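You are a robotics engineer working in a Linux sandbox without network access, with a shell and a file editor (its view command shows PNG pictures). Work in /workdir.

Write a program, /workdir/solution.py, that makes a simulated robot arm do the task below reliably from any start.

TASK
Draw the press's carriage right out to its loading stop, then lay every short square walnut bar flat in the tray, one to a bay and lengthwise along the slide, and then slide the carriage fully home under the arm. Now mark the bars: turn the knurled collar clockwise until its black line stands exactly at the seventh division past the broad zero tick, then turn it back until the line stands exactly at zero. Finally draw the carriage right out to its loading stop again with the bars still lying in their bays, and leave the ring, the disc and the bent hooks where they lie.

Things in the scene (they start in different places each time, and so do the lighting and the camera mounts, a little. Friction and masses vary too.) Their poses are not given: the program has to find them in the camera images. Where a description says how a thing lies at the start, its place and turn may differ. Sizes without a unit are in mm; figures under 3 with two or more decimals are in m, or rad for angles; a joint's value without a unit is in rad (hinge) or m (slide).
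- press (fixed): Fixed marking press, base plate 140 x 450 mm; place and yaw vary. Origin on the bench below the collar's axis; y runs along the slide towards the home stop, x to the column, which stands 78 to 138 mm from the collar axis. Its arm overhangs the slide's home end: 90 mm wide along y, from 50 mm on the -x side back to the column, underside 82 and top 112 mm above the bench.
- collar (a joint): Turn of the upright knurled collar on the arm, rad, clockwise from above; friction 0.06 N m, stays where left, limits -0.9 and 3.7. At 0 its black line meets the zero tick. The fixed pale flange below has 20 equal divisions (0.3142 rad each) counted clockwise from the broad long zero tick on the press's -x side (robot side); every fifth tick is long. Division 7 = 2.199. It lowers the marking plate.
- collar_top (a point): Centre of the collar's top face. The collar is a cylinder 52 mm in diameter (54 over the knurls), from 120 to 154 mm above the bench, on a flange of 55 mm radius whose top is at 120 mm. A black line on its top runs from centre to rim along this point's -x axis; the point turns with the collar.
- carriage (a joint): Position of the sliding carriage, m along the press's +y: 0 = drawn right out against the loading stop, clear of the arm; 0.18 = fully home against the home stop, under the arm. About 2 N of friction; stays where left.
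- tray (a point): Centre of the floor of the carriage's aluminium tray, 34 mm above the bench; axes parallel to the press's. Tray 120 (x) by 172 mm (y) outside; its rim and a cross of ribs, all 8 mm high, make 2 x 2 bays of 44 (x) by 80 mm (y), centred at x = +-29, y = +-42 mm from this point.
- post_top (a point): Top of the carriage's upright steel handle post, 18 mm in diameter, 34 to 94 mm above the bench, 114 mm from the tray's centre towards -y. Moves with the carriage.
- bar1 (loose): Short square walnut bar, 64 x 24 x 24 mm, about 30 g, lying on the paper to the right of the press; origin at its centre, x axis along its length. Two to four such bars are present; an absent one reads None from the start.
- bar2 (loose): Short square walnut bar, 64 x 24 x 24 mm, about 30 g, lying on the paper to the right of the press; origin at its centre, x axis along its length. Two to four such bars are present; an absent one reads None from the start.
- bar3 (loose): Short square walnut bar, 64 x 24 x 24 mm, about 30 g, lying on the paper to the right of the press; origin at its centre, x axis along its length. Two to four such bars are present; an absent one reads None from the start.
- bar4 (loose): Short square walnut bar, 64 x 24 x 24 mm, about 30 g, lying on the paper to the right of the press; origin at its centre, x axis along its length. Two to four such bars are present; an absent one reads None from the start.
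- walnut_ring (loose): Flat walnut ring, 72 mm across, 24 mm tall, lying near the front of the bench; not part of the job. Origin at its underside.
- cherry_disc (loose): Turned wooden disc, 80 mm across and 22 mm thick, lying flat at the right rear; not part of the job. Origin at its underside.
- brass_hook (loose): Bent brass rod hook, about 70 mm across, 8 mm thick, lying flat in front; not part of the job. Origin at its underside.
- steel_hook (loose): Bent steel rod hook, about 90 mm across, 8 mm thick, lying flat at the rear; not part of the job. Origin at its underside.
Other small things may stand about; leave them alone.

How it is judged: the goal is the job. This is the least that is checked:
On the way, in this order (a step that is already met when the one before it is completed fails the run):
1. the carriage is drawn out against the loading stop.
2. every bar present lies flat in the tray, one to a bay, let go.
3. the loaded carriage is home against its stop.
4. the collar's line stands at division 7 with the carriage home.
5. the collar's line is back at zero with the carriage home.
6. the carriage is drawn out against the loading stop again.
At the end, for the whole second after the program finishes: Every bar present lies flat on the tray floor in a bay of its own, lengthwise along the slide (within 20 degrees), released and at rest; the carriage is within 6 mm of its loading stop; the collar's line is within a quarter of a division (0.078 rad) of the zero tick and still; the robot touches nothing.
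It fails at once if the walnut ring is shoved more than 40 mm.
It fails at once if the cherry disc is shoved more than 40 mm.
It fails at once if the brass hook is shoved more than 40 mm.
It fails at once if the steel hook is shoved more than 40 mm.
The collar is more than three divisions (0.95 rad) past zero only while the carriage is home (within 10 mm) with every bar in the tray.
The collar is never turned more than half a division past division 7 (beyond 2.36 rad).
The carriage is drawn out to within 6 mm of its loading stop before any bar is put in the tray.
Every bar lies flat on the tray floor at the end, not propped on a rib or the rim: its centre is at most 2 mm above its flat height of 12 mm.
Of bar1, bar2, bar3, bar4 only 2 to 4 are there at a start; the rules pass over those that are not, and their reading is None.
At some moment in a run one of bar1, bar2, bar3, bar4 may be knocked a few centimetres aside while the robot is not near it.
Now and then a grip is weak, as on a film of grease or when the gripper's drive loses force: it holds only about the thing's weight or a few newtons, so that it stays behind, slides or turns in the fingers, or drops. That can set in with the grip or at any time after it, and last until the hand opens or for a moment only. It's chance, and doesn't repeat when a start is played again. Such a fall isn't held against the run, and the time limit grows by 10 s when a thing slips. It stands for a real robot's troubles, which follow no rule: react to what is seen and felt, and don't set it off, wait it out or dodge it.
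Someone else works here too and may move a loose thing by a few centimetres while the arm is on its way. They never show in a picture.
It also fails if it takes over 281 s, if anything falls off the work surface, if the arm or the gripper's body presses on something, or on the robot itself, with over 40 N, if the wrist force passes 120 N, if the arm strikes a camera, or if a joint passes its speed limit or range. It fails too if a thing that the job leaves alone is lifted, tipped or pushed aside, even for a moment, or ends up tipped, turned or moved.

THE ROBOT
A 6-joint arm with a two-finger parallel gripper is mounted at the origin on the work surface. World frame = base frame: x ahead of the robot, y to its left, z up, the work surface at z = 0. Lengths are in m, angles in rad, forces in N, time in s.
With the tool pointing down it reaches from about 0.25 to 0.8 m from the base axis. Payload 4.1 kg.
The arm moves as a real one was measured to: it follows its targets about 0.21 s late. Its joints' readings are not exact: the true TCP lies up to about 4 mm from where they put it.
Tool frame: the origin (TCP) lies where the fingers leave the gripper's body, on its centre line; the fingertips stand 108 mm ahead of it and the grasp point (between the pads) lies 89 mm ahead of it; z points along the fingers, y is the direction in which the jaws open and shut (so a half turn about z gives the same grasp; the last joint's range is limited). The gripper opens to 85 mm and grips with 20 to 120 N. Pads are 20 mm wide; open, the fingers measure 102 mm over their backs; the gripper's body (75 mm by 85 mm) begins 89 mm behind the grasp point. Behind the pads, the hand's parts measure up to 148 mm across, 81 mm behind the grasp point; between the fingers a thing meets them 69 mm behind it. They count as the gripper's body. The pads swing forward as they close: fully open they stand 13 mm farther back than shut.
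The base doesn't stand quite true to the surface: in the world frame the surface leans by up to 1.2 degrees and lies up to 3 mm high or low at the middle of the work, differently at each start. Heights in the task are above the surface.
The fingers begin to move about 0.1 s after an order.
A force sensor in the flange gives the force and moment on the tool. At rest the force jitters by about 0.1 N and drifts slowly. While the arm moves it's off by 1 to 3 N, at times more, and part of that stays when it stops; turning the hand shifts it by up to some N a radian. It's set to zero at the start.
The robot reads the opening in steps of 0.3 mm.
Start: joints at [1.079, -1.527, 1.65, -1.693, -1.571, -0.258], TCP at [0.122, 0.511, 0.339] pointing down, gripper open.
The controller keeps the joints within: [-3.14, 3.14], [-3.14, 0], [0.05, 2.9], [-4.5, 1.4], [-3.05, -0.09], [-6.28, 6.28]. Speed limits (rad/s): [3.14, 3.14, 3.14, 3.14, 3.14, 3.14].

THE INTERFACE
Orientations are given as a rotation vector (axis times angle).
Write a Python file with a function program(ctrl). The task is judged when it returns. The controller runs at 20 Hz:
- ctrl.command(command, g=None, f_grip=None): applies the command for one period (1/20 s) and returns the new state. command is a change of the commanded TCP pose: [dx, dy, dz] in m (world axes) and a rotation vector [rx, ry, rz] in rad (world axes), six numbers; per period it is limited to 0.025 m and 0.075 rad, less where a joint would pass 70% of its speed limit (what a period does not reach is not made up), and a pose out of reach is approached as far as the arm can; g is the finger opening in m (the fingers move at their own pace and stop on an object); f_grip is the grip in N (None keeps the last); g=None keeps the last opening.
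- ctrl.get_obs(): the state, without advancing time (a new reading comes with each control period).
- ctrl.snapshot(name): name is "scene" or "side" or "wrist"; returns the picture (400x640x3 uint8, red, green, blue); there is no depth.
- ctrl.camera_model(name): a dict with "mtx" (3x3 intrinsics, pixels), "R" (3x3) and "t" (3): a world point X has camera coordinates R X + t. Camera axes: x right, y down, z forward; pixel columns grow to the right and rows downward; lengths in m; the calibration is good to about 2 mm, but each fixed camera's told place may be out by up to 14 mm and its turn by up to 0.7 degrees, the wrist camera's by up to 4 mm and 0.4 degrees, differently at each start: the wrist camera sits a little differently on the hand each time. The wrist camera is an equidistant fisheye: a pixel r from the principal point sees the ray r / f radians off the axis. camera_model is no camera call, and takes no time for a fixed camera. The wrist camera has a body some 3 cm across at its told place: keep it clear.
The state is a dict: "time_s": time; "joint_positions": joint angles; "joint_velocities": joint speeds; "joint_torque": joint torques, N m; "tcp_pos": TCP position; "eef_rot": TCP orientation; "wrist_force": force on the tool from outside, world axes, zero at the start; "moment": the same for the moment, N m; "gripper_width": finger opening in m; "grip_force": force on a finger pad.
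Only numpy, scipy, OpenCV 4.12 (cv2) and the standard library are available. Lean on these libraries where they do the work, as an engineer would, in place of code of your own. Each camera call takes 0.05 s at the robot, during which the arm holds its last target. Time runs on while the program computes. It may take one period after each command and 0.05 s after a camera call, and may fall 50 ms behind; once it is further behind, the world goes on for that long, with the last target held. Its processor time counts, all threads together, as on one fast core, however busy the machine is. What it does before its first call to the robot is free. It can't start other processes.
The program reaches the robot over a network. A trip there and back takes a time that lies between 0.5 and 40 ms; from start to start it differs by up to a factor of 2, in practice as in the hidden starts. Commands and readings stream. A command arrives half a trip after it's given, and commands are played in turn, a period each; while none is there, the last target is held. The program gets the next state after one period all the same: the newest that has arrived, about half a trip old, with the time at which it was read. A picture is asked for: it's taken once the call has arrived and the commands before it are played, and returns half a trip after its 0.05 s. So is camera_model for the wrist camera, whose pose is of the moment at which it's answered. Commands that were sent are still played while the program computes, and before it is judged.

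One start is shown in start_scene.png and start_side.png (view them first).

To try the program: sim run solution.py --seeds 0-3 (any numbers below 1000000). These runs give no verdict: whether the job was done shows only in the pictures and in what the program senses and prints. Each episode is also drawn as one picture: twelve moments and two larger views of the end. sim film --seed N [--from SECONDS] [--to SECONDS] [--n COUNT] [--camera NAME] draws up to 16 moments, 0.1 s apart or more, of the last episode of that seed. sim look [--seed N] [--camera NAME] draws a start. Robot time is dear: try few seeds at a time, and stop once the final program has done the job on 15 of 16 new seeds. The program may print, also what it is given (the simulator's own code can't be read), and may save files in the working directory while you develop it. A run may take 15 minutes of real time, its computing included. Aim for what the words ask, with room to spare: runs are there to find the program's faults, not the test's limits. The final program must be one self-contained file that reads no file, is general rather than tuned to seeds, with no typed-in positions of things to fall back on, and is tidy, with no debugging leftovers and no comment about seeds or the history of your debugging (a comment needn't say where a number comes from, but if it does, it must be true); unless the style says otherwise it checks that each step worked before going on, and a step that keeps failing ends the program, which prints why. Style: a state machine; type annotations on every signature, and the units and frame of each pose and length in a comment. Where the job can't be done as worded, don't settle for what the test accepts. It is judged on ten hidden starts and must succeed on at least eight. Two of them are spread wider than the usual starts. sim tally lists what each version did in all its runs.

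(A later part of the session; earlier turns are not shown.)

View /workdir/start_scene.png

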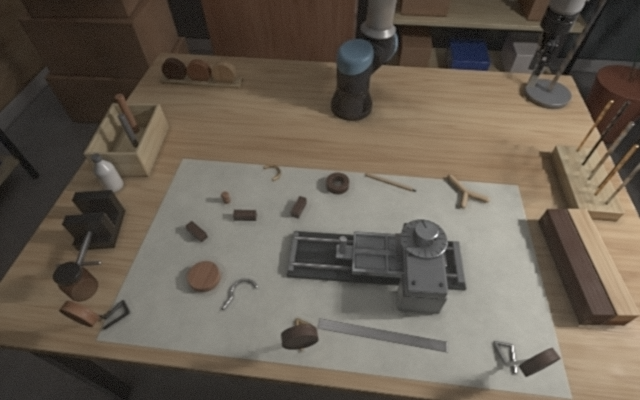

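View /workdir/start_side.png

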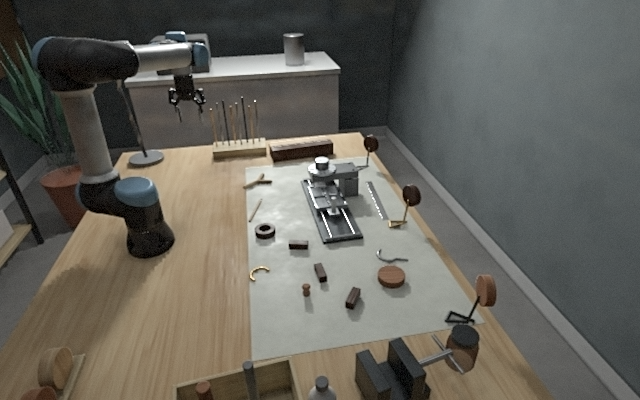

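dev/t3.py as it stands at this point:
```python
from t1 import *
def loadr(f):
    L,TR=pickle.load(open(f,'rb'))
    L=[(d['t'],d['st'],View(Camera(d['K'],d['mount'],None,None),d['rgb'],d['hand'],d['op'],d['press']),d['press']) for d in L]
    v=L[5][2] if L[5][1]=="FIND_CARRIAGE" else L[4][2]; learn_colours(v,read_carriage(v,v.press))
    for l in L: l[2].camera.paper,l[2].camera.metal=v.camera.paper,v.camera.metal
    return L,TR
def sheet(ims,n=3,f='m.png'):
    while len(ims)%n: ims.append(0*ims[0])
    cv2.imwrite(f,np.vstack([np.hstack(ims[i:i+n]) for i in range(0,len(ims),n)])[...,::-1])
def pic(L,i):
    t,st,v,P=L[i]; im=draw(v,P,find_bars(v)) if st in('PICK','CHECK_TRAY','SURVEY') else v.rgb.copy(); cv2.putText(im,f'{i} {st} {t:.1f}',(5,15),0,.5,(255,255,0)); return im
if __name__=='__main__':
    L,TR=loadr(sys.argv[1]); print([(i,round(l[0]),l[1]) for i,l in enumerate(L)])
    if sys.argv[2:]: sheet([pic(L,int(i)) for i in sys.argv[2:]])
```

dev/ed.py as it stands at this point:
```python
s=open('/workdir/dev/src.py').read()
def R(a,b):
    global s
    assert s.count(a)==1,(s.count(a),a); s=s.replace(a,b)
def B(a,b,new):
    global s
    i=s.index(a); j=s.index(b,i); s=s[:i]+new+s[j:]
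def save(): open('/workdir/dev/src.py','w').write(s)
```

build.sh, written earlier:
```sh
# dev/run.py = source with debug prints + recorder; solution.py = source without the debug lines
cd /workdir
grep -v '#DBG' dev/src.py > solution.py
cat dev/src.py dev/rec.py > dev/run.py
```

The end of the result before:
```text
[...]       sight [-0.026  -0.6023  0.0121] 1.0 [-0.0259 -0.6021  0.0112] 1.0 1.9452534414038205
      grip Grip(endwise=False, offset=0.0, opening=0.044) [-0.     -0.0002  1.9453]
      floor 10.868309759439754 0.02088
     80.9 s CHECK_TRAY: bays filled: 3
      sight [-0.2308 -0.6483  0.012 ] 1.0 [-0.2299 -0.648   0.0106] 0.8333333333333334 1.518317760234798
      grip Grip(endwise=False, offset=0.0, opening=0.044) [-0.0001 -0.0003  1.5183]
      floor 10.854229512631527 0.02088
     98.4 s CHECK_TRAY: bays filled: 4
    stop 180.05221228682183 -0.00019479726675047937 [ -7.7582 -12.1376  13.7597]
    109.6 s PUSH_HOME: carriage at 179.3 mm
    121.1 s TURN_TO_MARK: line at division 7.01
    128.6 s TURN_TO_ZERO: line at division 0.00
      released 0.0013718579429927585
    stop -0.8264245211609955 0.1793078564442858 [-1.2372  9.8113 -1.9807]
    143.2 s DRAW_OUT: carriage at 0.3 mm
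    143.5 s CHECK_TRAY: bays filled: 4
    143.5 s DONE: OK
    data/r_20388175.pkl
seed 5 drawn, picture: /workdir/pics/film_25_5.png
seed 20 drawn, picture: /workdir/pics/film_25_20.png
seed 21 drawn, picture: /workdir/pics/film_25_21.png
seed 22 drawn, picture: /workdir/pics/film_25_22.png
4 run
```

```bash
cd /workdir; sed -n '/seed 21: st/,/20366263/p' o.txt | grep 'tray\|colours\|CHECK'; python3 - <<'E'
import sys; sys.path.insert(0,'dev')
from t3 import *
L,TR=loadr('data/r_20366263.pkl')
print([(i,round(l[0]),l[1]) for i,l in enumerate(L)])
ims=[]
for i in (12,13,14,15,18,22):
    v=L[i][2]; c=v.project(v.press,np.array([0,-.16,.05])).astype(int); c[1]=max(c[1],70)
    g=np.stack([np.clip(v.tones[k]*700+60,0,255) for k in (1,2,2)],-1).astype('u1')
    ims+=[cv2.resize(cv2.getRectSubPix(a,(200,140),(float(c[0]),float(c[1]))),None,fx=2.5,fy=2.5,interpolation=cv2.INTER_CUBIC) for a in (v.rgb,pic(L,i),g)]
sheet(ims)
np.set_printoptions(precision=2,suppress=True,linewidth=170)
print((TR*[1,1e3,1e3,1e3,1,1,1,1e3,1])[-70::3])
E
```

View /workdir/m.png

```text
    colours [-0.0201 -0.0657] [-0.0277 -0.0342]
       tray [ 0.0285 -0.1399  0.0541] 1.5648419549454602 1.0 -0.0011294144608354761
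     47.9 s CHECK_TRAY: bays filled: 0
       tray [ 0.0279 -0.1422  0.0541] 1.5657537550740934 1.0 -0.0010651500518269463
     61.2 s CHECK_TRAY: bays filled: 0
       tray [ 0.0284 -0.1421  0.0541] 1.567966057523853 1.0 -0.0010004454860102485
     69.7 s CHECK_TRAY: bays filled: 0
       tray [ 0.0307 -0.1402  0.0542] 1.61312582035978 0.7777777777777778 -0.0010651483516203042
     86.8 s CHECK_TRAY: bays filled: 0
       tray [ 0.0308 -0.1419  0.0542] 1.5920249870848462 0.8055555555555556 -0.0010000000000000009
    101.2 s CHECK_TRAY: bays filled: 0
[(0, 2, 'FIND_PRESS'), (1, 5, 'CALIBRATE'), (2, 7, 'CALIBRATE'), (3, 9, 'CALIBRATE'), (4, 15, 'FIND_CARRIAGE'), (5, 16, 'FIND_CARRIAGE'), (6, 26, 'DRAW_OUT'), (7, 27, 'SURVEY'), (8, 29, 'SURVEY'), (9, 31, 'SURVEY'), (10, 33, 'PICK'), (11, 35, 'PICK'), (12, 48, 'CHECK_TRAY'), (13, 49, 'PICK'), (14, 50, 'PICK'), (15, 61, 'CHECK_TRAY'), (16, 62, 'PICK'), (17, 64, 'PICK'), (18, 70, 'CHECK_TRAY'), (19, 71, 'PICK'), (20, 73, 'PICK'), (21, 75, 'PICK'), (22, 87, 'CHECK_TRAY'), (23, 88, 'PICK'), (24, 90, 'PICK'), (25, 101, 'CHECK_TRAY'), (26, 102, 'PICK'), (27, 105, 'PICK'), (28, 107, 'PICK')]
[[ 113.46   -1.83 -417.27  124.96    0.12    0.46    0.65   21.23   41.39]
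 [ 113.61    3.31 -372.89  124.95    2.25   -1.94   -0.95   21.23   41.4 ]
 [ 113.76    8.44 -328.52  125.      2.94   -2.35    0.32   21.23   41.4 ]
 [ 113.91   13.59 -284.14  125.05    0.62    0.79    0.31   21.23   41.4 ]
 [ 114.06   18.72 -239.73  125.08    0.88    0.28    0.32   21.23   41.41]
 [ 114.21   23.59 -196.72  125.11    0.57    0.18   -0.02   21.23   41.41]
 [ 114.36   26.97 -163.14  125.      0.4     0.89    0.56   21.23   41.41]
 [ 114.51   28.37 -146.29  124.88    1.43    0.9    -0.3    21.23   41.41]
 [ 114.66   28.81 -140.9   124.82    0.17    0.76    0.43   21.23   41.41]
 [ 114.81   28.93 -139.47  124.81    0.51    0.1    -0.     21.23   41.41]
 [ 114.96   28.98 -139.12  124.8     0.83   -0.33    0.1    21.23   41.41]
 [ 115.11   29.07 -139.01  122.72    1.02    0.24    0.31   21.23   41.42]
 [ 115.26   29.08 -138.99  115.1     0.9     0.7    -0.94   21.23   41.42]
 [ 115.41   29.08 -139.    104.83    0.04   -0.11    0.47   21.23   41.42]
 [ 115.56   29.07 -139.     93.82    0.54    0.11    0.48   21.23   41.42]
 [ 115.71   32.36 -137.91   89.22   -8.68   -2.33   66.82   21.23   48.33]
 [ 115.86   33.88 -137.36   85.16  -21.29   -1.74  114.81   21.23   56.68]
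 [ 116.01   34.27 -137.29   82.84  -10.91    0.16   99.45   21.23   58.11]
 [ 116.16   34.34 -137.28   82.78  -12.96   -0.85  103.71   21.23   58.55]
 [ 116.31   34.35 -137.28   82.77  -13.97   -0.93  105.34   21.23   58.65]
 [ 116.46   34.36 -137.29   82.76  -13.87   -1.09  105.52   21.23   58.68]
 [ 116.61   34.36 -137.28   82.77  -14.16   -1.02  105.35   21.23   58.69]
 [ 116.76   34.36 -137.28   82.77  -13.99   -0.91  105.44   21.23   58.69]
 [ 116.91   34.29 -137.33   82.5   -16.02   -1.62  119.14   21.23   59.99]]
```

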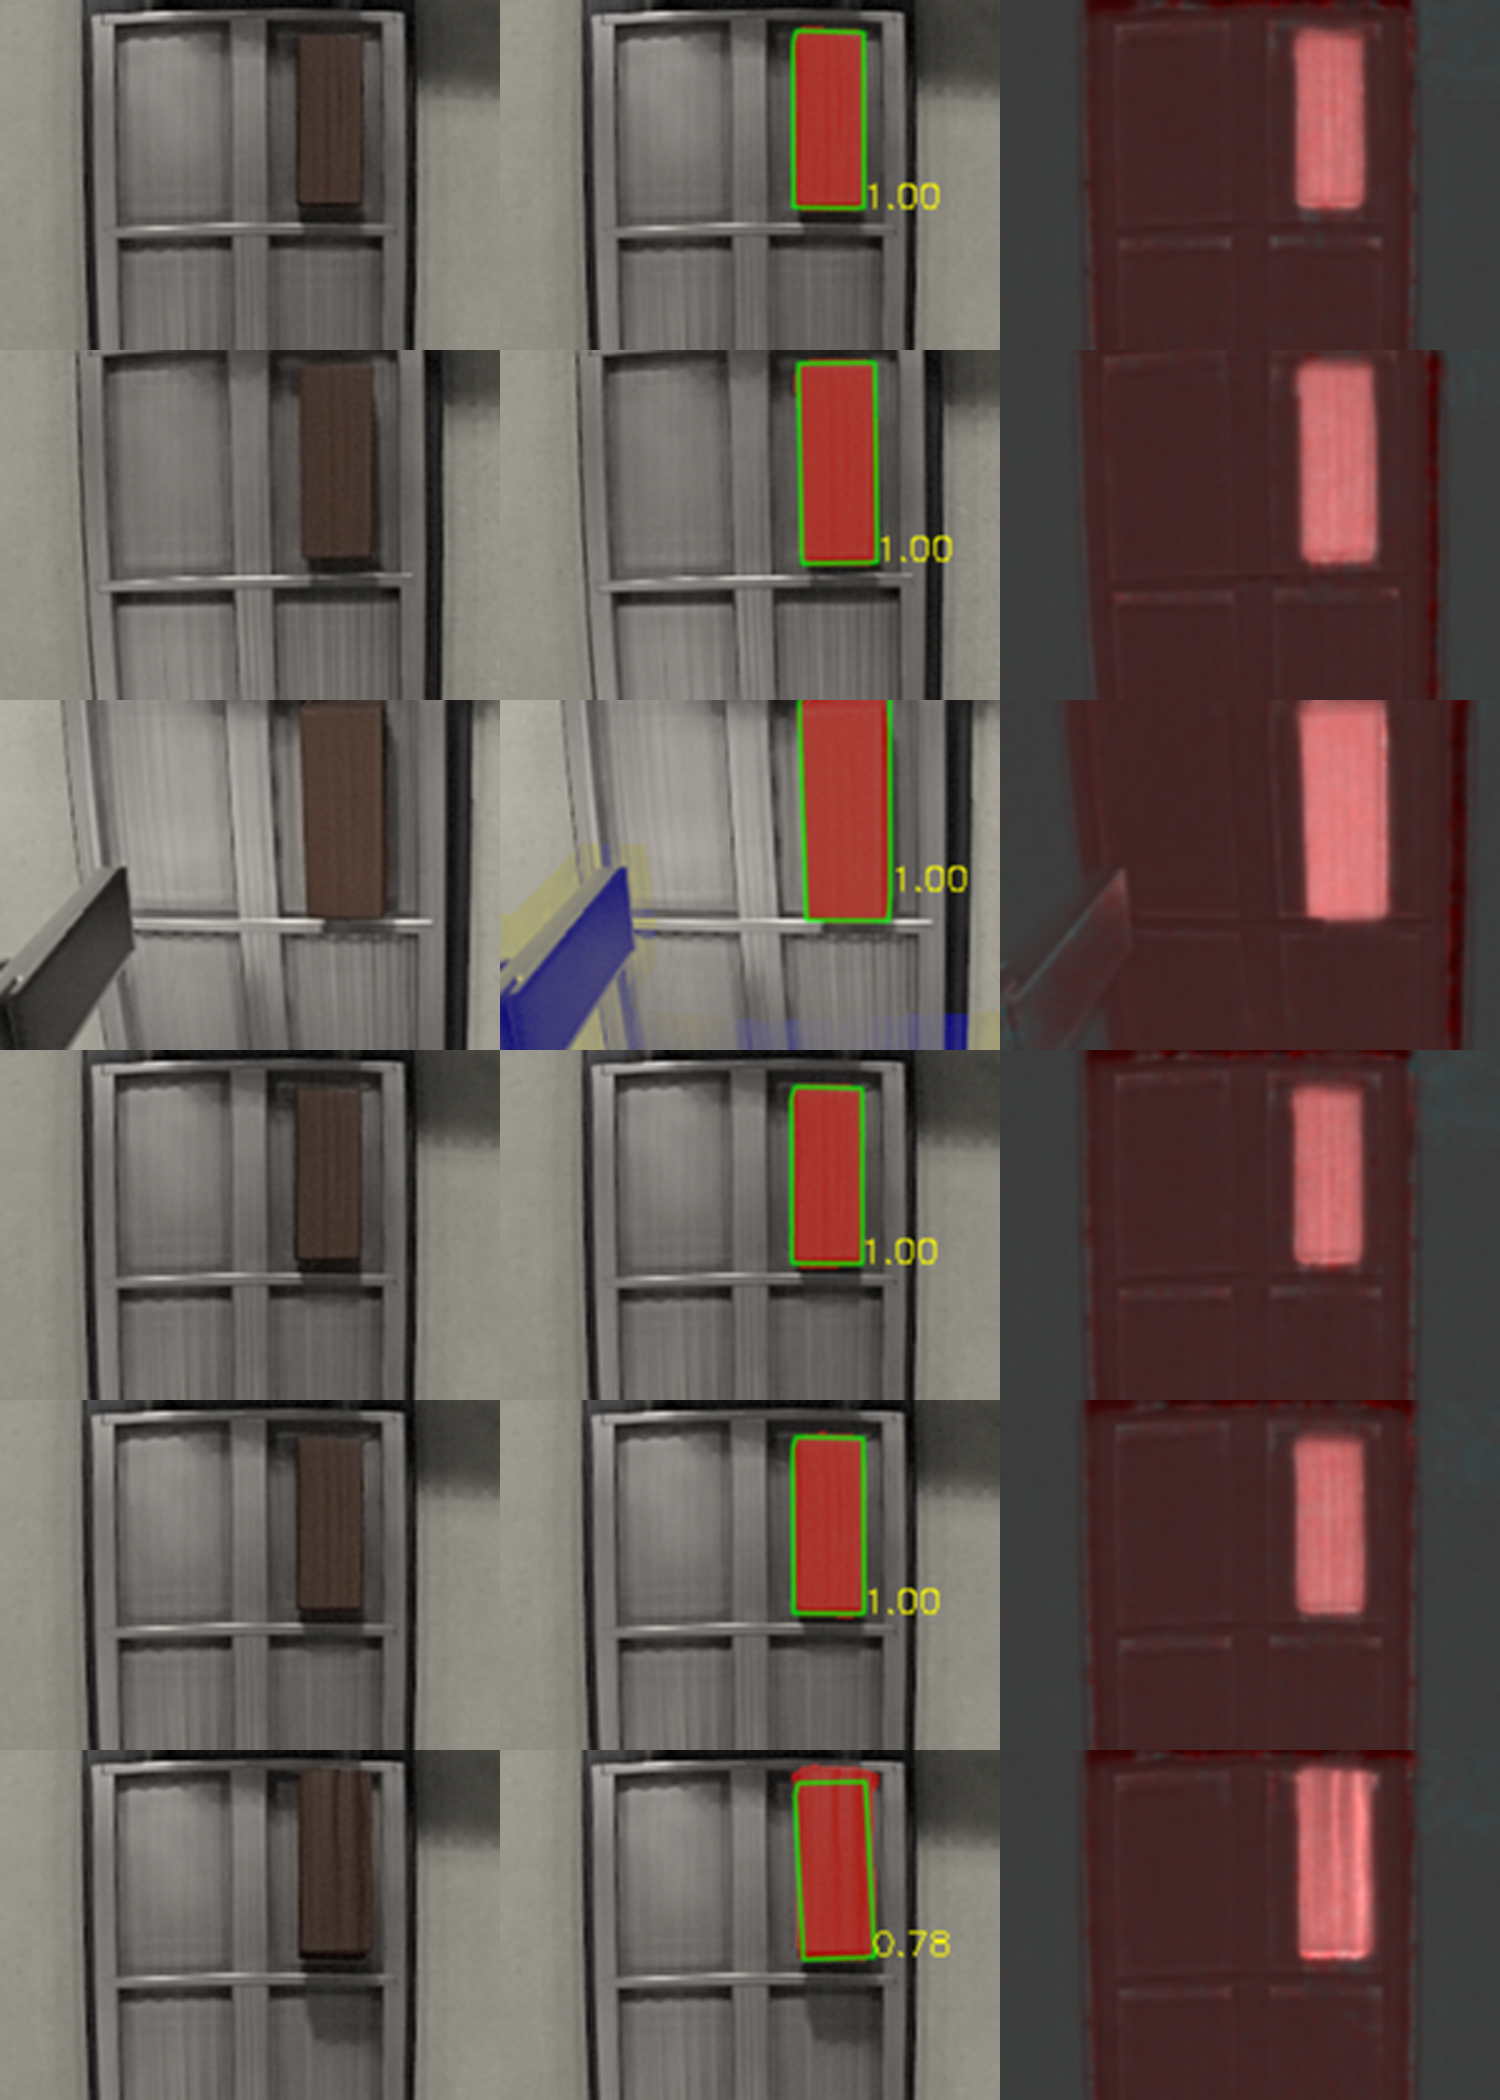

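```bash
cd /workdir; cat > dev/e5.py <<'E'
from ed import *
R('''        warm = cv2.morphologyEx((red + 0.5 * yellow > least) * self.clear, cv2.MORPH_OPEN, square(3))
''','''        warmth = red + 0.5 * yellow
        warm = cv2.morphologyEx((warmth > least) * self.clear, cv2.MORPH_OPEN, square(3))
''')
R('''        return cv2.morphologyEx(cv2.morphologyEx(warm, cv2.MORPH_OPEN''','''        fringe = (cv2.erode(warm, square(5)) == 0) & (warmth < 0.4 * cv2.dilate(warmth * warm, square(7)))
        warm[fringe] = 0        # colour bleeds past an edge, the more so the stronger it is
        return cv2.morphologyEx(cv2.morphologyEx(warm, cv2.MORPH_OPEN''')
R("outline, top, 0.4))","outline, top, 0.0))")
R("*pair, 0.4 + bloom)","*pair, bloom)")
R("    if over_press(guess[:3, 3]):\n        pixel","    if over_press(guess[:3, 3]) and best.bay is None:\n        pixel")
B("def bay_of","@dataclass\nclass Grip","")
R('''    @property
    def credible''','''    @property
    def bay(self) -> int | None:
        """The bay in whose middle it lies, too far from the walls to be propped on one; carriage drawn out."""
        fits = np.all(np.abs(self.underside - BAYS) < [0.0035, 0.0045, 0.004], axis=1)
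        straight = abs(self.heading - ALONG_SLIDE) < 0.1
        return int(fits.argmax()) if fits.any() and straight and self.score > 0.65 else None

    @property
    def credible''')
R("if bay_of(bar, self.carriage) is None]","if self.worth_a_look(bar)]")
R("        self.filled = {bay_of(bar, self.carriage) for bar in bars} - {None}\n","        self.filled = {bar.bay for bar in bars} - {None}\n        self.cluttered = cluttered_bays(view, bars)\n")
R('''@dataclass
class Grip''','''def cluttered_bays(view: View, bars: list[Bar]) -> set[int]:
    """The bays that show wood which `bars` do not account for; carriage drawn out."""
    rest = view.wood * (1 - view.outline(view.press, [apply(bar.pose, BAR) for bar in bars], 2))
    spaces = [view.outline(view.press, [BAR + bay + [0, 0, BAR_HALF[2]]], 0) for bay in BAYS]
    return {index for index, space in enumerate(spaces) if cv2.mean(rest, space)[0] > 0.15}


@dataclass
class Grip''')
R("BAY_HALF = np.array([0.022, 0.040])\n","")
R("        self.false_hits: list","        self.cluttered: set[int] = set()    # bays that show wood not made out as a bar\n        self.false_hits: list")
R('''        index = min(set(range(len(BAYS))) - self.filled, key=lambda i: (i in covered, i))
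        floor, above = BAYS[index] + [0, self.carriage, 0], 2 * BAR_HALF[2] + 0.004
''','''        free = set(range(len(BAYS))) - self.filled - self.cluttered
        if not free:
            raise Failure("no bay is free for the bar in hand")
        floor = BAYS[min(free, key=lambda index: (index in covered, index))]
        above = BAR_HALF[0] + 0.004         # leaves room for a bar that has swung down in the fingers
''')
R("above + 0.004, 0.016, 3.0)","above + 0.004, 0.018, 3.0)")
R("arm.fingers(0.0, 40.0)","arm.fingers(0.0, 30.0)")
R('''        return State.CHECK_TRAY if held else''','''        self.placings += 1
        if self.placings > 3 * len(BAYS):
            raise Failure("the bars keep coming to lie outside the bays")
        return State.CHECK_TRAY if held else''')
R("        self.bench_clear = False\n        self.grip","        self.placings = 0\n        self.bench_clear = False\n        self.grip")
save()
E
cd dev; python3 e5.py; cd ..; sh dev/build.sh
cat > dev/t7.py <<'E'
from t3 import *
from multiprocessing import Pool
def one(f):
    L,TR=loadr(f); o=[f]
    for i,(t,st,v,P) in enumerate(L):
        if st=='CHECK_TRAY':
            B=find_bars(v,BAYS.mean(0),.2); o.append(f' {i} tray '+str([((b.centre*1e3).round(1).tolist(),round(b.heading,2),round(b.score,2),b.bay) for b in B])+str(cluttered_bays(v,B)))
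        if st=='SURVEY' and i<11: o.append(f' {i} surv '+str([round(b.score,2) for b in find_bars(v)]))
        if st=='PICK' and L[i-1][1]!='PICK' and L[i+1][1]=='PICK':
            c=v.eye(P)[:3,3]; B=find_bars(v,c,.15)
            if B:
                g=min(B,key=lambda b:norm((b.centre-c)[:2])); b=locate_bar([v,L[i+1][2]],g.pose); o.append(f' {i} pick {g.score:.2f} {b.score:.2f} {b.centre} {(P[:3,:3]*0+b.pose[:3,:3])[2,:2]}')
            else: o.append(f' {i} pick NONE')
    return '\n'.join(o)
if __name__=='__main__':
    for r in Pool(4).map(one,sys.argv[1:]): print(r)
E
OMP_NUM_THREADS=1 python3 dev/t7.py data/r_20*.pkl data/r_18635284.pkl data/r_18551662.pkl data/r_19367463.pkl
python3 - <<'E'
import pickle,numpy as np
np.set_printoptions(precision=2,suppress=True,linewidth=170)
TR=pickle.load(open('/workdir/data/r_20366263.pkl','rb'))[1]*[1,1e3,1e3,1e3,1,1,1,1e3,1]
print(TR[(TR[:,0]>66)&(TR[:,0]<68.3)][::2])
E
```

```text
data/r_20040539.pkl
 7 surv [1.0, 1.0]
 8 surv [1.0, 1.0, 1.0]
 9 surv [1.0, 1.0, 0.86]
 10 pick 1.00 1.00 [ 0.0929 -0.4273  0.0102] [ 0.0002 -0.    ]
 12 tray [([-97.9, -325.8, 12.0], 1.86, 0.91, None)]set()
 13 pick 0.92 0.92 [-0.0983 -0.3263  0.0107] [ 0.0001 -0.0001]
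 15 tray [([28.7, -138.7, 46.0], 1.55, 1.0, 0)]set()
 16 pick 1.00 1.00 [-0.0425 -0.4643  0.0101] [ 0.0001 -0.    ]
 18 tray [([28.5, -138.4, 46.0], 1.55, 1.0, 0), ([105.8, -281.5, 12.0], 1.65, 1.0, None)]set()
 19 pick 1.00 1.00 [ 0.107  -0.2826  0.0109] [ 0.0001 -0.    ]
 21 tray [([28.4, -138.2, 46.0], 1.54, 1.0, 0)]set()
 22 pick 1.00 1.00 [ 0.0035 -0.5838  0.0097] [ 0.0002 -0.    ]
 24 tray [([-28.5, -138.0, 46.0], 1.56, 1.0, 1), ([28.7, -138.6, 46.0], 1.55, 1.0, 0)]set()
 25 pick 1.00 1.00 [ 0.1277 -0.7383  0.0096] [ 0.0002 -0.    ]
 27 tray [([-28.6, -137.9, 46.0], 1.57, 1.0, 1), ([28.3, -138.9, 46.0], 1.55, 1.0, 0), ([29.1, -222.8, 46.0], 1.57, 1.0, 2)]set()
 31 pick 1.00 0.97 [ 0.0017 -0.3754  0.0114] [ 0.0002 -0.    ]
 33 tray [([-28.5, -138.0, 46.0], 1.56, 1.0, 1), ([28.5, -138.8, 46.0], 1.54, 1.0, 0), ([-28.1, -222.7, 46.0], 1.57, 1.0, 3), ([29.1, -222.7, 46.0], 1.57, 1.0, 2)]set()
data/r_20338628.pkl
 7 surv [1.0]
 8 surv [1.0, 1.0]
 9 surv [0.83]
 10 pick 1.00 1.00 [-0.1063 -0.4424  0.0108] [ 0. -0.]
 12 tray [([28.8, -138.6, 46.1], 1.55, 1.0, 0)]set()
 13 pick 1.00 1.00 [-0.0025 -0.5164  0.011 ] [ 0.0001 -0.    ]
 15 tray [([-28.2, -137.1, 46.1], 1.59, 1.0, 1), ([28.7, -138.5, 46.1], 1.55, 1.0, 0)]set()
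 19 tray [([28.8, -138.5, 46.1], 1.56, 1.0, 0), ([-28.3, -137.9, 46.0], 1.58, 1.0, 1)]set()
 33 tray [([-28.4, -137.6, 46.0], 1.58, 1.0, 1), ([28.7, -138.5, 46.1], 1.56, 1.0, 0)]set()
data/r_20365734.pkl
 7 surv []
 8 surv [1.0]
 9 surv [1.0, 0.81]
 10 pick 1.00 1.00 [-0.0142 -0.4774  0.0111] [ 0. -0.]
 12 tray [([28.1, -138.1, 46.0], 1.56, 1.0, 0)]set()
 13 pick 1.00 1.00 [-0.2139 -0.5587  0.0107] [ 0.0001 -0.0001]
 15 tray [([-29.1, -136.9, 46.0], 1.57, 1.0, 1), ([35.7, -146.3, 45.9], 1.56, 1.0, None)]set()
 16 pick 1.00 1.00 [ 0.0371 -0.1453  0.0471] [ 0.1211 -0.0435]
 18 tray [([-29.0, -137.0, 46.0], 1.57, 1.0, 1), ([28.3, -139.3, 46.0], 1.58, 1.0, 0)]set()
 22 tray [([-29.1, -137.2, 46.0], 1.57, 1.0, 1), ([28.4, -138.4, 46.0], 1.59, 1.0, 0)]set()
 35 tray [([-29.1, -137.1, 46.0], 1.57, 1.0, 1), ([28.4, -138.9, 46.0], 1.58, 1.0, 0)]set()
data/r_20366263.pkl
 7 surv []
 8 surv [1.0, 1.0, 1.0]
 9 surv [1.0, 1.0, 0.8, 0.78]
 10 pick 1.00 1.00 [ 0.0379 -0.5317  0.0115] [-0. -0.]
 12 tray [([29.1, -139.1, 46.1], 1.56, 1.0, 0)]set()
 13 pick 0.79 0.89 [ 0.0307 -0.1376  0.0508] [ 0.0908 -0.0612]
 15 tray [([28.6, -141.5, 46.1], 1.58, 0.94, 0)]set()
 16 pick 0.96 0.92 [ 0.0297 -0.1398  0.0499] [ 0.0985 -0.0247]
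 18 tray [([29.3, -141.4, 46.1], 1.58, 0.97, 0)]set()
 19 pick 0.79 0.00 [ 0.0298 -0.1418  0.0462] [ 0. -0.]
 22 tray [([31.3, -139.7, 46.1], 1.6, 0.83, 0)]set()
 23 pick 0.71 0.89 [ 0.0303 -0.137   0.0738] [ 0.0954 -0.0561]
 25 tray [([31.5, -141.2, 46.1], 1.59, 0.83, 0)]set()
 26 pick 0.71 0.00 [ 0.0299 -0.1413  0.0542] [ 0. -0.]
data/r_20388175.pkl
 7 surv [1.0, 1.0]
 8 surv [1.0, 1.0, 1.0, 1.0]
 9 surv [1.0, 1.0, 0.86]
 10 pick 1.00 1.00 [-0.0043 -0.4005  0.0108] [-0.0001 -0.    ]
 12 tray [([29.2, -138.2, 46.0], 1.56, 1.0, 0)]set()
 13 pick 1.00 1.00 [-0.1109 -0.3953  0.0099] [ 0.0002 -0.    ]
 15 tray [([-28.4, -137.7, 46.0], 1.57, 1.0, 1), ([29.2, -138.3, 46.0], 1.56, 1.0, 0)]set()
 16 pick 1.00 1.00 [-0.0259 -0.602   0.0103] [ 0.0001 -0.0001]
 18 tray [([-29.0, -137.5, 46.0], 1.56, 1.0, 1), ([29.3, -137.9, 46.0], 1.56, 1.0, 0), ([29.2, -222.3, 46.0], 1.57, 1.0, 2)]set()
 19 pick 1.00 1.00 [-0.2301 -0.6478  0.0101] [ 0.0001 -0.0001]
 21 tray [([-28.6, -137.8, 46.0], 1.57, 1.0, 1), ([29.1, -137.7, 46.0], 1.57, 1.0, 0), ([29.4, -222.4, 46.0], 1.57, 1.0, 2), ([-28.3, -223.2, 45.9], 1.57, 1.0, 3)]set()
 34 tray [([-28.4, -137.8, 46.0], 1.56, 1.0, 1), ([29.2, -137.8, 46.0], 1.56, 1.0, 0), ([29.4, -222.2, 45.9], 1.57, 1.0, 2), ([-28.2, -222.5, 45.9], 1.57, 1.0, 3)]set()
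data/r_18635284.pkl
 6 surv [1.0, 0.75]
 7 surv [1.0, 1.0, 1.0, 1.0]
 8 surv [1.0, 1.0, 0.86]
 9 pick 1.00 1.00 [-0.1474 -0.4472  0.0126] [-0.0001 -0.0001]
 12 tray [([29.1, -139.5, 46.0], 1.57, 1.0, 0)]set()
 13 pick 1.00 1.00 [ 0.0245 -0.5139  0.0128] [-0.0001 -0.    ]
 16 tray [([-28.7, -139.4, 46.0], 1.56, 1.0, 1), ([29.1, -139.5, 45.9], 1.56, 1.0, 0)]set()
 17 pick 1.00 0.88 [ 0.0139 -0.6087  0.0131] [-0.0001 -0.0001]
 20 tray [([29.1, -139.3, 46.0], 1.56, 1.0, 0), ([-28.6, -139.4, 46.0], 1.56, 1.0, 1), ([28.7, -223.9, 46.0], 1.58, 1.0, 2)]set()
 21 pick 1.00 1.00 [-0.1168 -0.6248  0.0126] [-0.0001 -0.    ]
 24 tray [([29.0, -139.4, 46.0], 1.56, 1.0, 0), ([-28.7, -139.8, 46.0], 1.55, 1.0, 1), ([28.9, -223.7, 46.0], 1.57, 1.0, 2), ([-28.4, -223.7, 46.0], 1.58, 1.0, 3)]set()
 38 tray [([-28.6, -138.8, 46.0], 1.56, 1.0, 1), ([29.0, -138.9, 46.0], 1.56, 1.0, 0), ([29.1, -223.2, 46.0], 1.58, 1.0, 2), ([-28.5, -223.6, 46.0], 1.57, 1.0, 3)]set()
data/r_18551662.pkl
 6 surv [1.0]
 7 surv [1.0, 1.0]
 8 surv [1.0, 0.83]
 9 pick 1.00 1.00 [-0.2576 -0.2358  0.012 ] [-0.     -0.0001]
 12 tray [([28.9, -139.5, 46.0], 1.55, 1.0, 0)]set()
 13 pick 1.00 1.00 [-0.1781 -0.4577  0.0123] [-0.0001 -0.    ]
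 16 tray [([-29.5, -138.8, 46.1], 1.58, 1.0, 1), ([29.0, -139.6, 46.0], 1.56, 1.0, 0)]set()
 20 tray [([29.0, -139.5, 46.1], 1.58, 1.0, 0), ([-29.5, -138.8, 46.0], 1.58, 1.0, 1)]set()
 33 tray [([28.9, -138.7, 46.1], 1.57, 1.0, 0), ([-29.6, -138.6, 46.0], 1.6, 1.0, 1)]set()
data/r_19367463.pkl
 7 surv [1.0, 1.0, 0.75]
 8 surv [1.0, 1.0, 1.0]
 9 surv [1.0, 1.0, 0.83]
 10 pick 1.00 1.00 [ 0.093  -0.4273  0.0102] [ 0.0002 -0.    ]
 13 tray [([17.3, -160.5, 46.1], 1.88, 1.0, None)]set()
 14 pick 0.96 1.00 [ 0.0171 -0.1597  0.0557] [ 0.087  -0.0155]
 17 tray [([28.8, -139.3, 46.0], 1.58, 1.0, 0)]set()
 21 pick 1.00 1.00 [-0.0423 -0.4642  0.0102] [ 0.0001 -0.    ]
 24 tray [([28.8, -139.4, 46.0], 1.57, 1.0, 0), ([-43.8, -237.5, 46.0], 0.03, 1.0, None)]set()
 25 pick 1.00 1.00 [-0.0442 -0.2372  0.0473] [-0.1395  0.0024]
 28 tray [([-29.0, -140.3, 46.0], 1.54, 1.0, 1), ([29.1, -139.3, 46.0], 1.57, 1.0, 0)]set()
 32 pick 1.00 1.00 [ 0.0036 -0.5836  0.0098] [ 0.0002 -0.    ]
 35 tray [([-29.3, -139.8, 46.0], 1.54, 1.0, 1), ([29.2, -139.4, 46.0], 1.58, 1.0, 0), ([-86.0, -325.6, 45.9], 1.83, 0.87, None)]set()
 44 pick 0.83 0.83 [-0.0969 -0.3453  0.0105] [ 0.0001 -0.0001]
 46 tray [([-29.1, -139.6, 46.0], 1.53, 1.0, 1), ([29.1, -139.5, 46.0], 1.57, 1.0, 0), ([-94.3, -344.0, 12.0], 1.98, 0.87, None)]set()
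 47 pick 0.83 0.89 [-0.0949 -0.344   0.012 ] [ 0.1507 -0.0218]
 49 tray [([-29.2, -139.7, 46.0], 1.53, 1.0, 1), ([29.1, -139.5, 46.0], 1.57, 1.0, 0), ([-93.0, -343.7, 12.0], 1.99, 0.88, None)]set()
 50 pick 0.89 0.89 [-0.0939 -0.3452  0.0075] [ 0.0238 -0.0411]
[[  66.04   29.76 -139.61   71.62    0.4     0.5    -0.07   43.85    0.  ]
 [  66.14   29.76 -139.6    69.6     1.07    0.42    0.54   43.85    0.  ]
 [  66.24   29.76 -139.61   67.5    -0.3     0.76    0.54   43.85    0.  ]
 [  66.34   29.76 -139.61   65.37    0.28    0.94    0.5    43.85    0.  ]
 [  66.44   29.76 -139.61   63.25    0.01    0.34    0.51   43.85    0.  ]
 [  66.54   29.76 -139.61   61.1    -0.3    -0.09    0.08   43.85    0.  ]
 [  66.64   29.76 -139.61   58.97    0.78    0.94    0.11   43.85    0.  ]
 [  66.74   29.76 -139.61   56.81    0.36    0.03    0.17   43.85    0.  ]
 [  66.84   29.74 -139.62   54.77    0.55   -0.19   -0.14   43.85    0.  ]
 [  66.94   29.73 -139.62   53.38   -0.13   -0.11   -0.09   43.85    0.  ]
 [  67.04   29.73 -139.62   52.72    0.46    0.34    0.25   43.85    0.  ]
 [  67.14   29.74 -139.62   52.45    0.88    0.58    0.45   43.85    0.  ]
 [  67.24   29.75 -139.61   51.73    0.41    0.38   -0.07   39.32    0.  ]
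 [  67.34   29.74 -139.61   50.35    0.02    0.29    0.22   24.36    0.  ]
 [  67.44   29.99 -139.57   50.54   -0.09    0.1     3.99   20.53   41.6 ]
 [  67.54   29.97 -139.57   50.52    0.66    0.05    1.64   20.53   41.57]
 [  67.64   29.81 -139.61   50.45    0.53    0.05    0.15   23.66    2.65]
 [  67.74   29.64 -139.63   51.41    0.95    0.28   -0.32   24.01    0.51]
 [  67.84   29.58 -139.65   56.59    0.69    0.85    0.29   24.01    0.77]
 [  67.94   29.72 -139.59   66.47    1.55    0.84   -0.38    6.61    0.  ]
 [  68.04   29.91 -139.57   79.65   -0.51    1.14   -0.12    0.      0.  ]
 [  68.14   30.03 -139.55   93.74    1.07    1.      2.33    0.      0.  ]
 [  68.24   30.13 -139.53  107.33    0.83    0.84    0.31    0.      0.  ]]
```

```bash
cd /workdir; sim run dev/run.py --seeds 21,23,24,25 > o.txt; grep -v '^       tray\|^        \[\|collar\|cal\|stop\|grip Grip(endwise=False, offset=0.0, opening=0.044' o.txt; python3 - <<'E'
import pickle,numpy as np
np.set_printoptions(precision=2,suppress=True,linewidth=170)
TR=pickle.load(open('/workdir/data/r_20338628.pkl','rb'))[1]*[1,1e3,1e3,1e3,1,1,1,1e3,1]
print(TR[(TR[:,0]>36.5)&(TR[:,0]<44.5)][::6])
E
```

```text
seed 21: ran (149.18 s, 1.4 s of it while the program computed)
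  peaks (forces smoothed over 0.04 s; joint_speed as a share of its limit): {'wrist_N': 21.14, 'joint_speed': 0.47}; upsets: ['bar1 knocked at 41.8 s']
  printed:
    touch 2.7389662745054553
    colours [-0.0199 -0.0668] [-0.0271 -0.0317]
     15.6 s FIND_CARRIAGE: press at [0.578 0.351] m, fitted to 0.14 pixels
     25.8 s DRAW_OUT: carriage at -1.0 mm
     31.0 s SURVEY: loose bars: 4
      sight [ 0.0379 -0.5321  0.0119] 1.0 [ 0.038  -0.5317  0.0111] 1.0 2.9012492058756534
      floor 9.222921344067464 0.021924
     48.4 s CHECK_TRAY: bays filled: 1
      sight [ 0.175  -0.6621  0.012 ] 1.0 [ 0.1753 -0.6621  0.012 ] 1.0 1.4248544396443306
      floor 12.450956602971463 0.021228
     66.4 s CHECK_TRAY: bays filled: 2
      sight [-0.0429 -0.7619  0.0119] 1.0 [-0.0429 -0.7617  0.0118] 1.0 0.053009407413056264
      floor 9.060827756508225 0.021924
     84.3 s CHECK_TRAY: bays filled: 3
      sight [ 0.0046 -0.8347  0.012 ] 1.0 [ 0.0049 -0.8345  0.0123] 1.0 2.71151350985937
      floor None 0.023664
    102.7 s CHECK_TRAY: bays filled: 4
    113.8 s PUSH_HOME: carriage at 179.0 mm
    125.3 s TURN_TO_MARK: line at division 7.00
    132.8 s TURN_TO_ZERO: line at division 0.00
      released 0.005046889083220789
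    147.5 s DRAW_OUT: carriage at -0.9 mm
    147.7 s CHECK_TRAY: bays filled: 4
    147.7 s DONE: OK
    data/r_21038701.pkl
seed 23: ran (133.31 s, 1.41 s of it while the program computed)
  peaks (forces smoothed over 0.04 s; joint_speed as a share of its limit): {'wrist_N': 20.87, 'joint_speed': 0.47}; upsets: ['bar1 was moved 27 mm at 31.6 s', 'bar3 knocked at 47.3 s']
  printed:
    touch 1.4411110797365456
    colours [-0.0157 -0.0678] [-0.0163 -0.0108]
     15.6 s FIND_CARRIAGE: press at [0.585 0.366] m, fitted to 0.13 pixels
     25.6 s DRAW_OUT: carriage at -1.2 mm
     30.9 s SURVEY: loose bars: 2
      sight [-0.0003 -0.5131  0.0121] 1.0 [-0.0002 -0.5131  0.0121] 1.0 1.7992087805570383
      floor None 0.023664
     47.7 s CHECK_TRAY: bays filled: 0
      sight [ 0.0192 -0.1458  0.046 ] 1.0 [ 0.0193 -0.1457  0.0463] 1.0 1.5695327400628685
      floor 10.852530001519172 0.021576
     61.2 s CHECK_TRAY: bays filled: 1
      sight [ 0.0609 -0.7141  0.012 ] 1.0 [ 0.061  -0.714   0.0128] 0.9722222222222222 3.0328952184223175
      floor 9.53414657266434 0.021924
     78.9 s CHECK_TRAY: bays filled: 2
     84.1 s SURVEY: loose bars: 0
     87.1 s CHECK_TRAY: bays filled: 2
     97.9 s PUSH_HOME: carriage at 179.0 mm
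    109.7 s TURN_TO_MARK: line at division 7.00
    117.2 s TURN_TO_ZERO: line at division -0.00
      released -0.0010559102215663724
    131.6 s DRAW_OUT: carriage at -1.2 mm
    131.9 s CHECK_TRAY: bays filled: 2
    131.9 s DONE: OK
    data/r_20996120.pkl
seed 24: ran (138.16 s, 1.16 s of it while the program computed)
  peaks (forces smoothed over 0.04 s; joint_speed as a share of its limit): {'wrist_N': 26.82, 'joint_speed': 0.4}; upsets: ['bar3 knocked at 30.7 s', 'bar2 was moved 35 mm at 31.2 s']
  printed:
    touch 4.3292213664514465
    colours [-0.0144 -0.0486] [-0.0038 -0.0026]
     15.3 s FIND_CARRIAGE: press at [0.492 0.295] m, fitted to 0.14 pixels
     25.4 s DRAW_OUT: carriage at -1.3 mm
     30.3 s SURVEY: loose bars: 3
      sight [-0.0979 -0.5836  0.012 ] 1.0 [-0.0977 -0.5836  0.0128] 1.0 2.1991423182189296
      floor 10.026026129186501 0.021924
     47.2 s CHECK_TRAY: bays filled: 1
      sight [ 0.161  -0.5534  0.012 ] 1.0 [ 0.1612 -0.5533  0.0121] 1.0 1.9420658825810262
      floor 8.472452462037275 0.021924
     64.6 s CHECK_TRAY: bays filled: 2
      sight [ 0.0482 -0.7833  0.012 ] 1.0 [ 0.048  -0.7826  0.0125] 1.0 0.36392924048304587
      floor 8.141626532961466 0.021924
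     83.0 s CHECK_TRAY: bays filled: 3
     88.0 s SURVEY: loose bars: 0
     90.8 s CHECK_TRAY: bays filled: 3
    101.8 s PUSH_HOME: carriage at 179.0 mm
    114.2 s TURN_TO_MARK: line at division 7.00
    121.7 s TURN_TO_ZERO: line at division -0.01
      released -0.0016062158748053343
    136.4 s DRAW_OUT: carriage at -1.3 mm
    136.7 s CHECK_TRAY: bays filled: 3
    136.7 s DONE: OK
    data/r_21001795.pkl
seed 25: ran (120.39 s, 0.78 s of it while the program computed)
  peaks (forces smoothed over 0.04 s; joint_speed as a share of its limit): {'wrist_N': 27.88, 'joint_speed': 0.45}
  printed:
    touch 3.2415756962253237
    colours [-0.0322 -0.0535] [ 0.0006 -0.0192]
     15.6 s FIND_CARRIAGE: press at [0.53  0.134] m, fitted to 0.15 pixels
     24.8 s DRAW_OUT: carriage at 0.3 mm
     29.6 s SURVEY: loose bars: 2
      sight [ 0.0566 -0.4175  0.012 ] 1.0 [ 0.0569 -0.4175  0.0107] 0.9722222222222222 0.2817334671403644
      floor 9.413514212413348 0.021924
     46.7 s CHECK_TRAY: bays filled: 1
      sight [-0.0181 -0.5947  0.012 ] 1.0 [-0.0179 -0.5946  0.0108] 1.0 0.3554527597993222
      floor 9.694915263867495 0.021924
     63.8 s CHECK_TRAY: bays filled: 2
     68.7 s SURVEY: loose bars: 0
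     71.0 s CHECK_TRAY: bays filled: 2
     82.2 s PUSH_HOME: carriage at 179.5 mm
     96.5 s TURN_TO_MARK: line at division 7.00
    104.1 s TURN_TO_ZERO: line at division 0.01
      released 0.0016188082382057195
    118.7 s DRAW_OUT: carriage at 0.3 mm
    119.0 s CHECK_TRAY: bays filled: 2
    119.0 s DONE: OK
    data/r_20979137.pkl
seed 21 drawn, picture: /workdir/pics/film_29_21.png
seed 23 drawn, picture: /workdir/pics/film_29_23.png
seed 24 drawn, picture: /workdir/pics/film_29_24.png
seed 25 drawn, picture: /workdir/pics/film_29_25.png
4 run
[[  36.54 -106.59 -442.32   31.97   -3.78   -4.84    0.56   43.85    0.  ]
 [  36.84 -106.59 -442.33   25.52   -2.97   -4.42    1.23   43.85    0.  ]
 [  37.14 -106.59 -442.32   19.06   -3.11   -4.51    0.81   43.85    0.  ]
 [  37.44 -106.61 -442.3    12.98   -2.89   -4.45    0.87   43.85    0.  ]
 [  37.74 -106.6  -442.31   11.38   -3.22   -4.55    0.45   43.85    0.  ]
 [  38.04 -106.39 -442.57    9.52   -4.66   -3.62    7.11   21.23   40.76]
 [  38.34 -106.73 -442.18   12.16   -3.13   -4.53   -0.     21.23   40.11]
 [  38.64 -106.38 -442.51   44.23   -2.06   -5.69    0.45   21.23   40.11]
 [  38.94 -106.26 -442.64   86.84   -1.91   -6.09   -0.24   21.23   40.11]
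 [  39.24 -106.3  -442.49  119.8    -3.38   -5.29    0.58   23.32   10.97]
 [  39.54  -99.68 -427.32  124.58   -3.25   -5.18    0.65   20.53   46.08]
 [  39.84  -71.13 -365.4   124.9    -2.4    -1.94    0.27   20.53   46.08]
 [  40.14  -36.18 -287.68  125.01   -0.36   -3.17    0.59   20.53   46.1 ]
 [  40.44   -1.05 -208.85  125.13   -1.21   -2.     -0.66   20.53   46.11]
 [  40.74   23.7  -150.99  124.91   -1.21    0.99    1.13   20.53   46.12]
 [  41.04   28.59 -138.8   124.8    -1.75    0.18    0.43   20.53   46.13]
 [  41.34   28.98 -137.93  124.61   -1.91   -0.15    0.28   20.53   46.13]
 [  41.64   29.08 -137.89  111.8    -1.27    0.46   -0.63   20.53   46.13]
 [  41.94   29.08 -137.88   90.06    0.11   -0.38    0.2    20.53   46.13]
 [  42.24   28.92 -137.86   74.39   -1.54   -0.4    -0.71   20.53   46.13]
 [  42.54   28.97 -137.88   72.45   -0.76    0.     -0.2    20.53   46.13]
 [  42.84   29.   -137.87   69.93   -0.81    0.14    0.66   20.53   46.13]
 [  43.14   28.98 -137.88   65.31   -0.62   -0.58    0.57   20.53   46.13]
 [  43.44   28.98 -137.87   60.53   -1.18    0.2     0.01   20.53   46.13]
 [  43.74   28.98 -137.87   55.72   -0.71   -0.61   -0.06   20.53   46.13]
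 [  44.04   28.98 -137.87   50.92   -0.18   -0.19    0.83   20.53   46.13]
 [  44.34   29.86 -137.89   47.69   -6.66   -0.32   24.42   20.53   48.23]]
```

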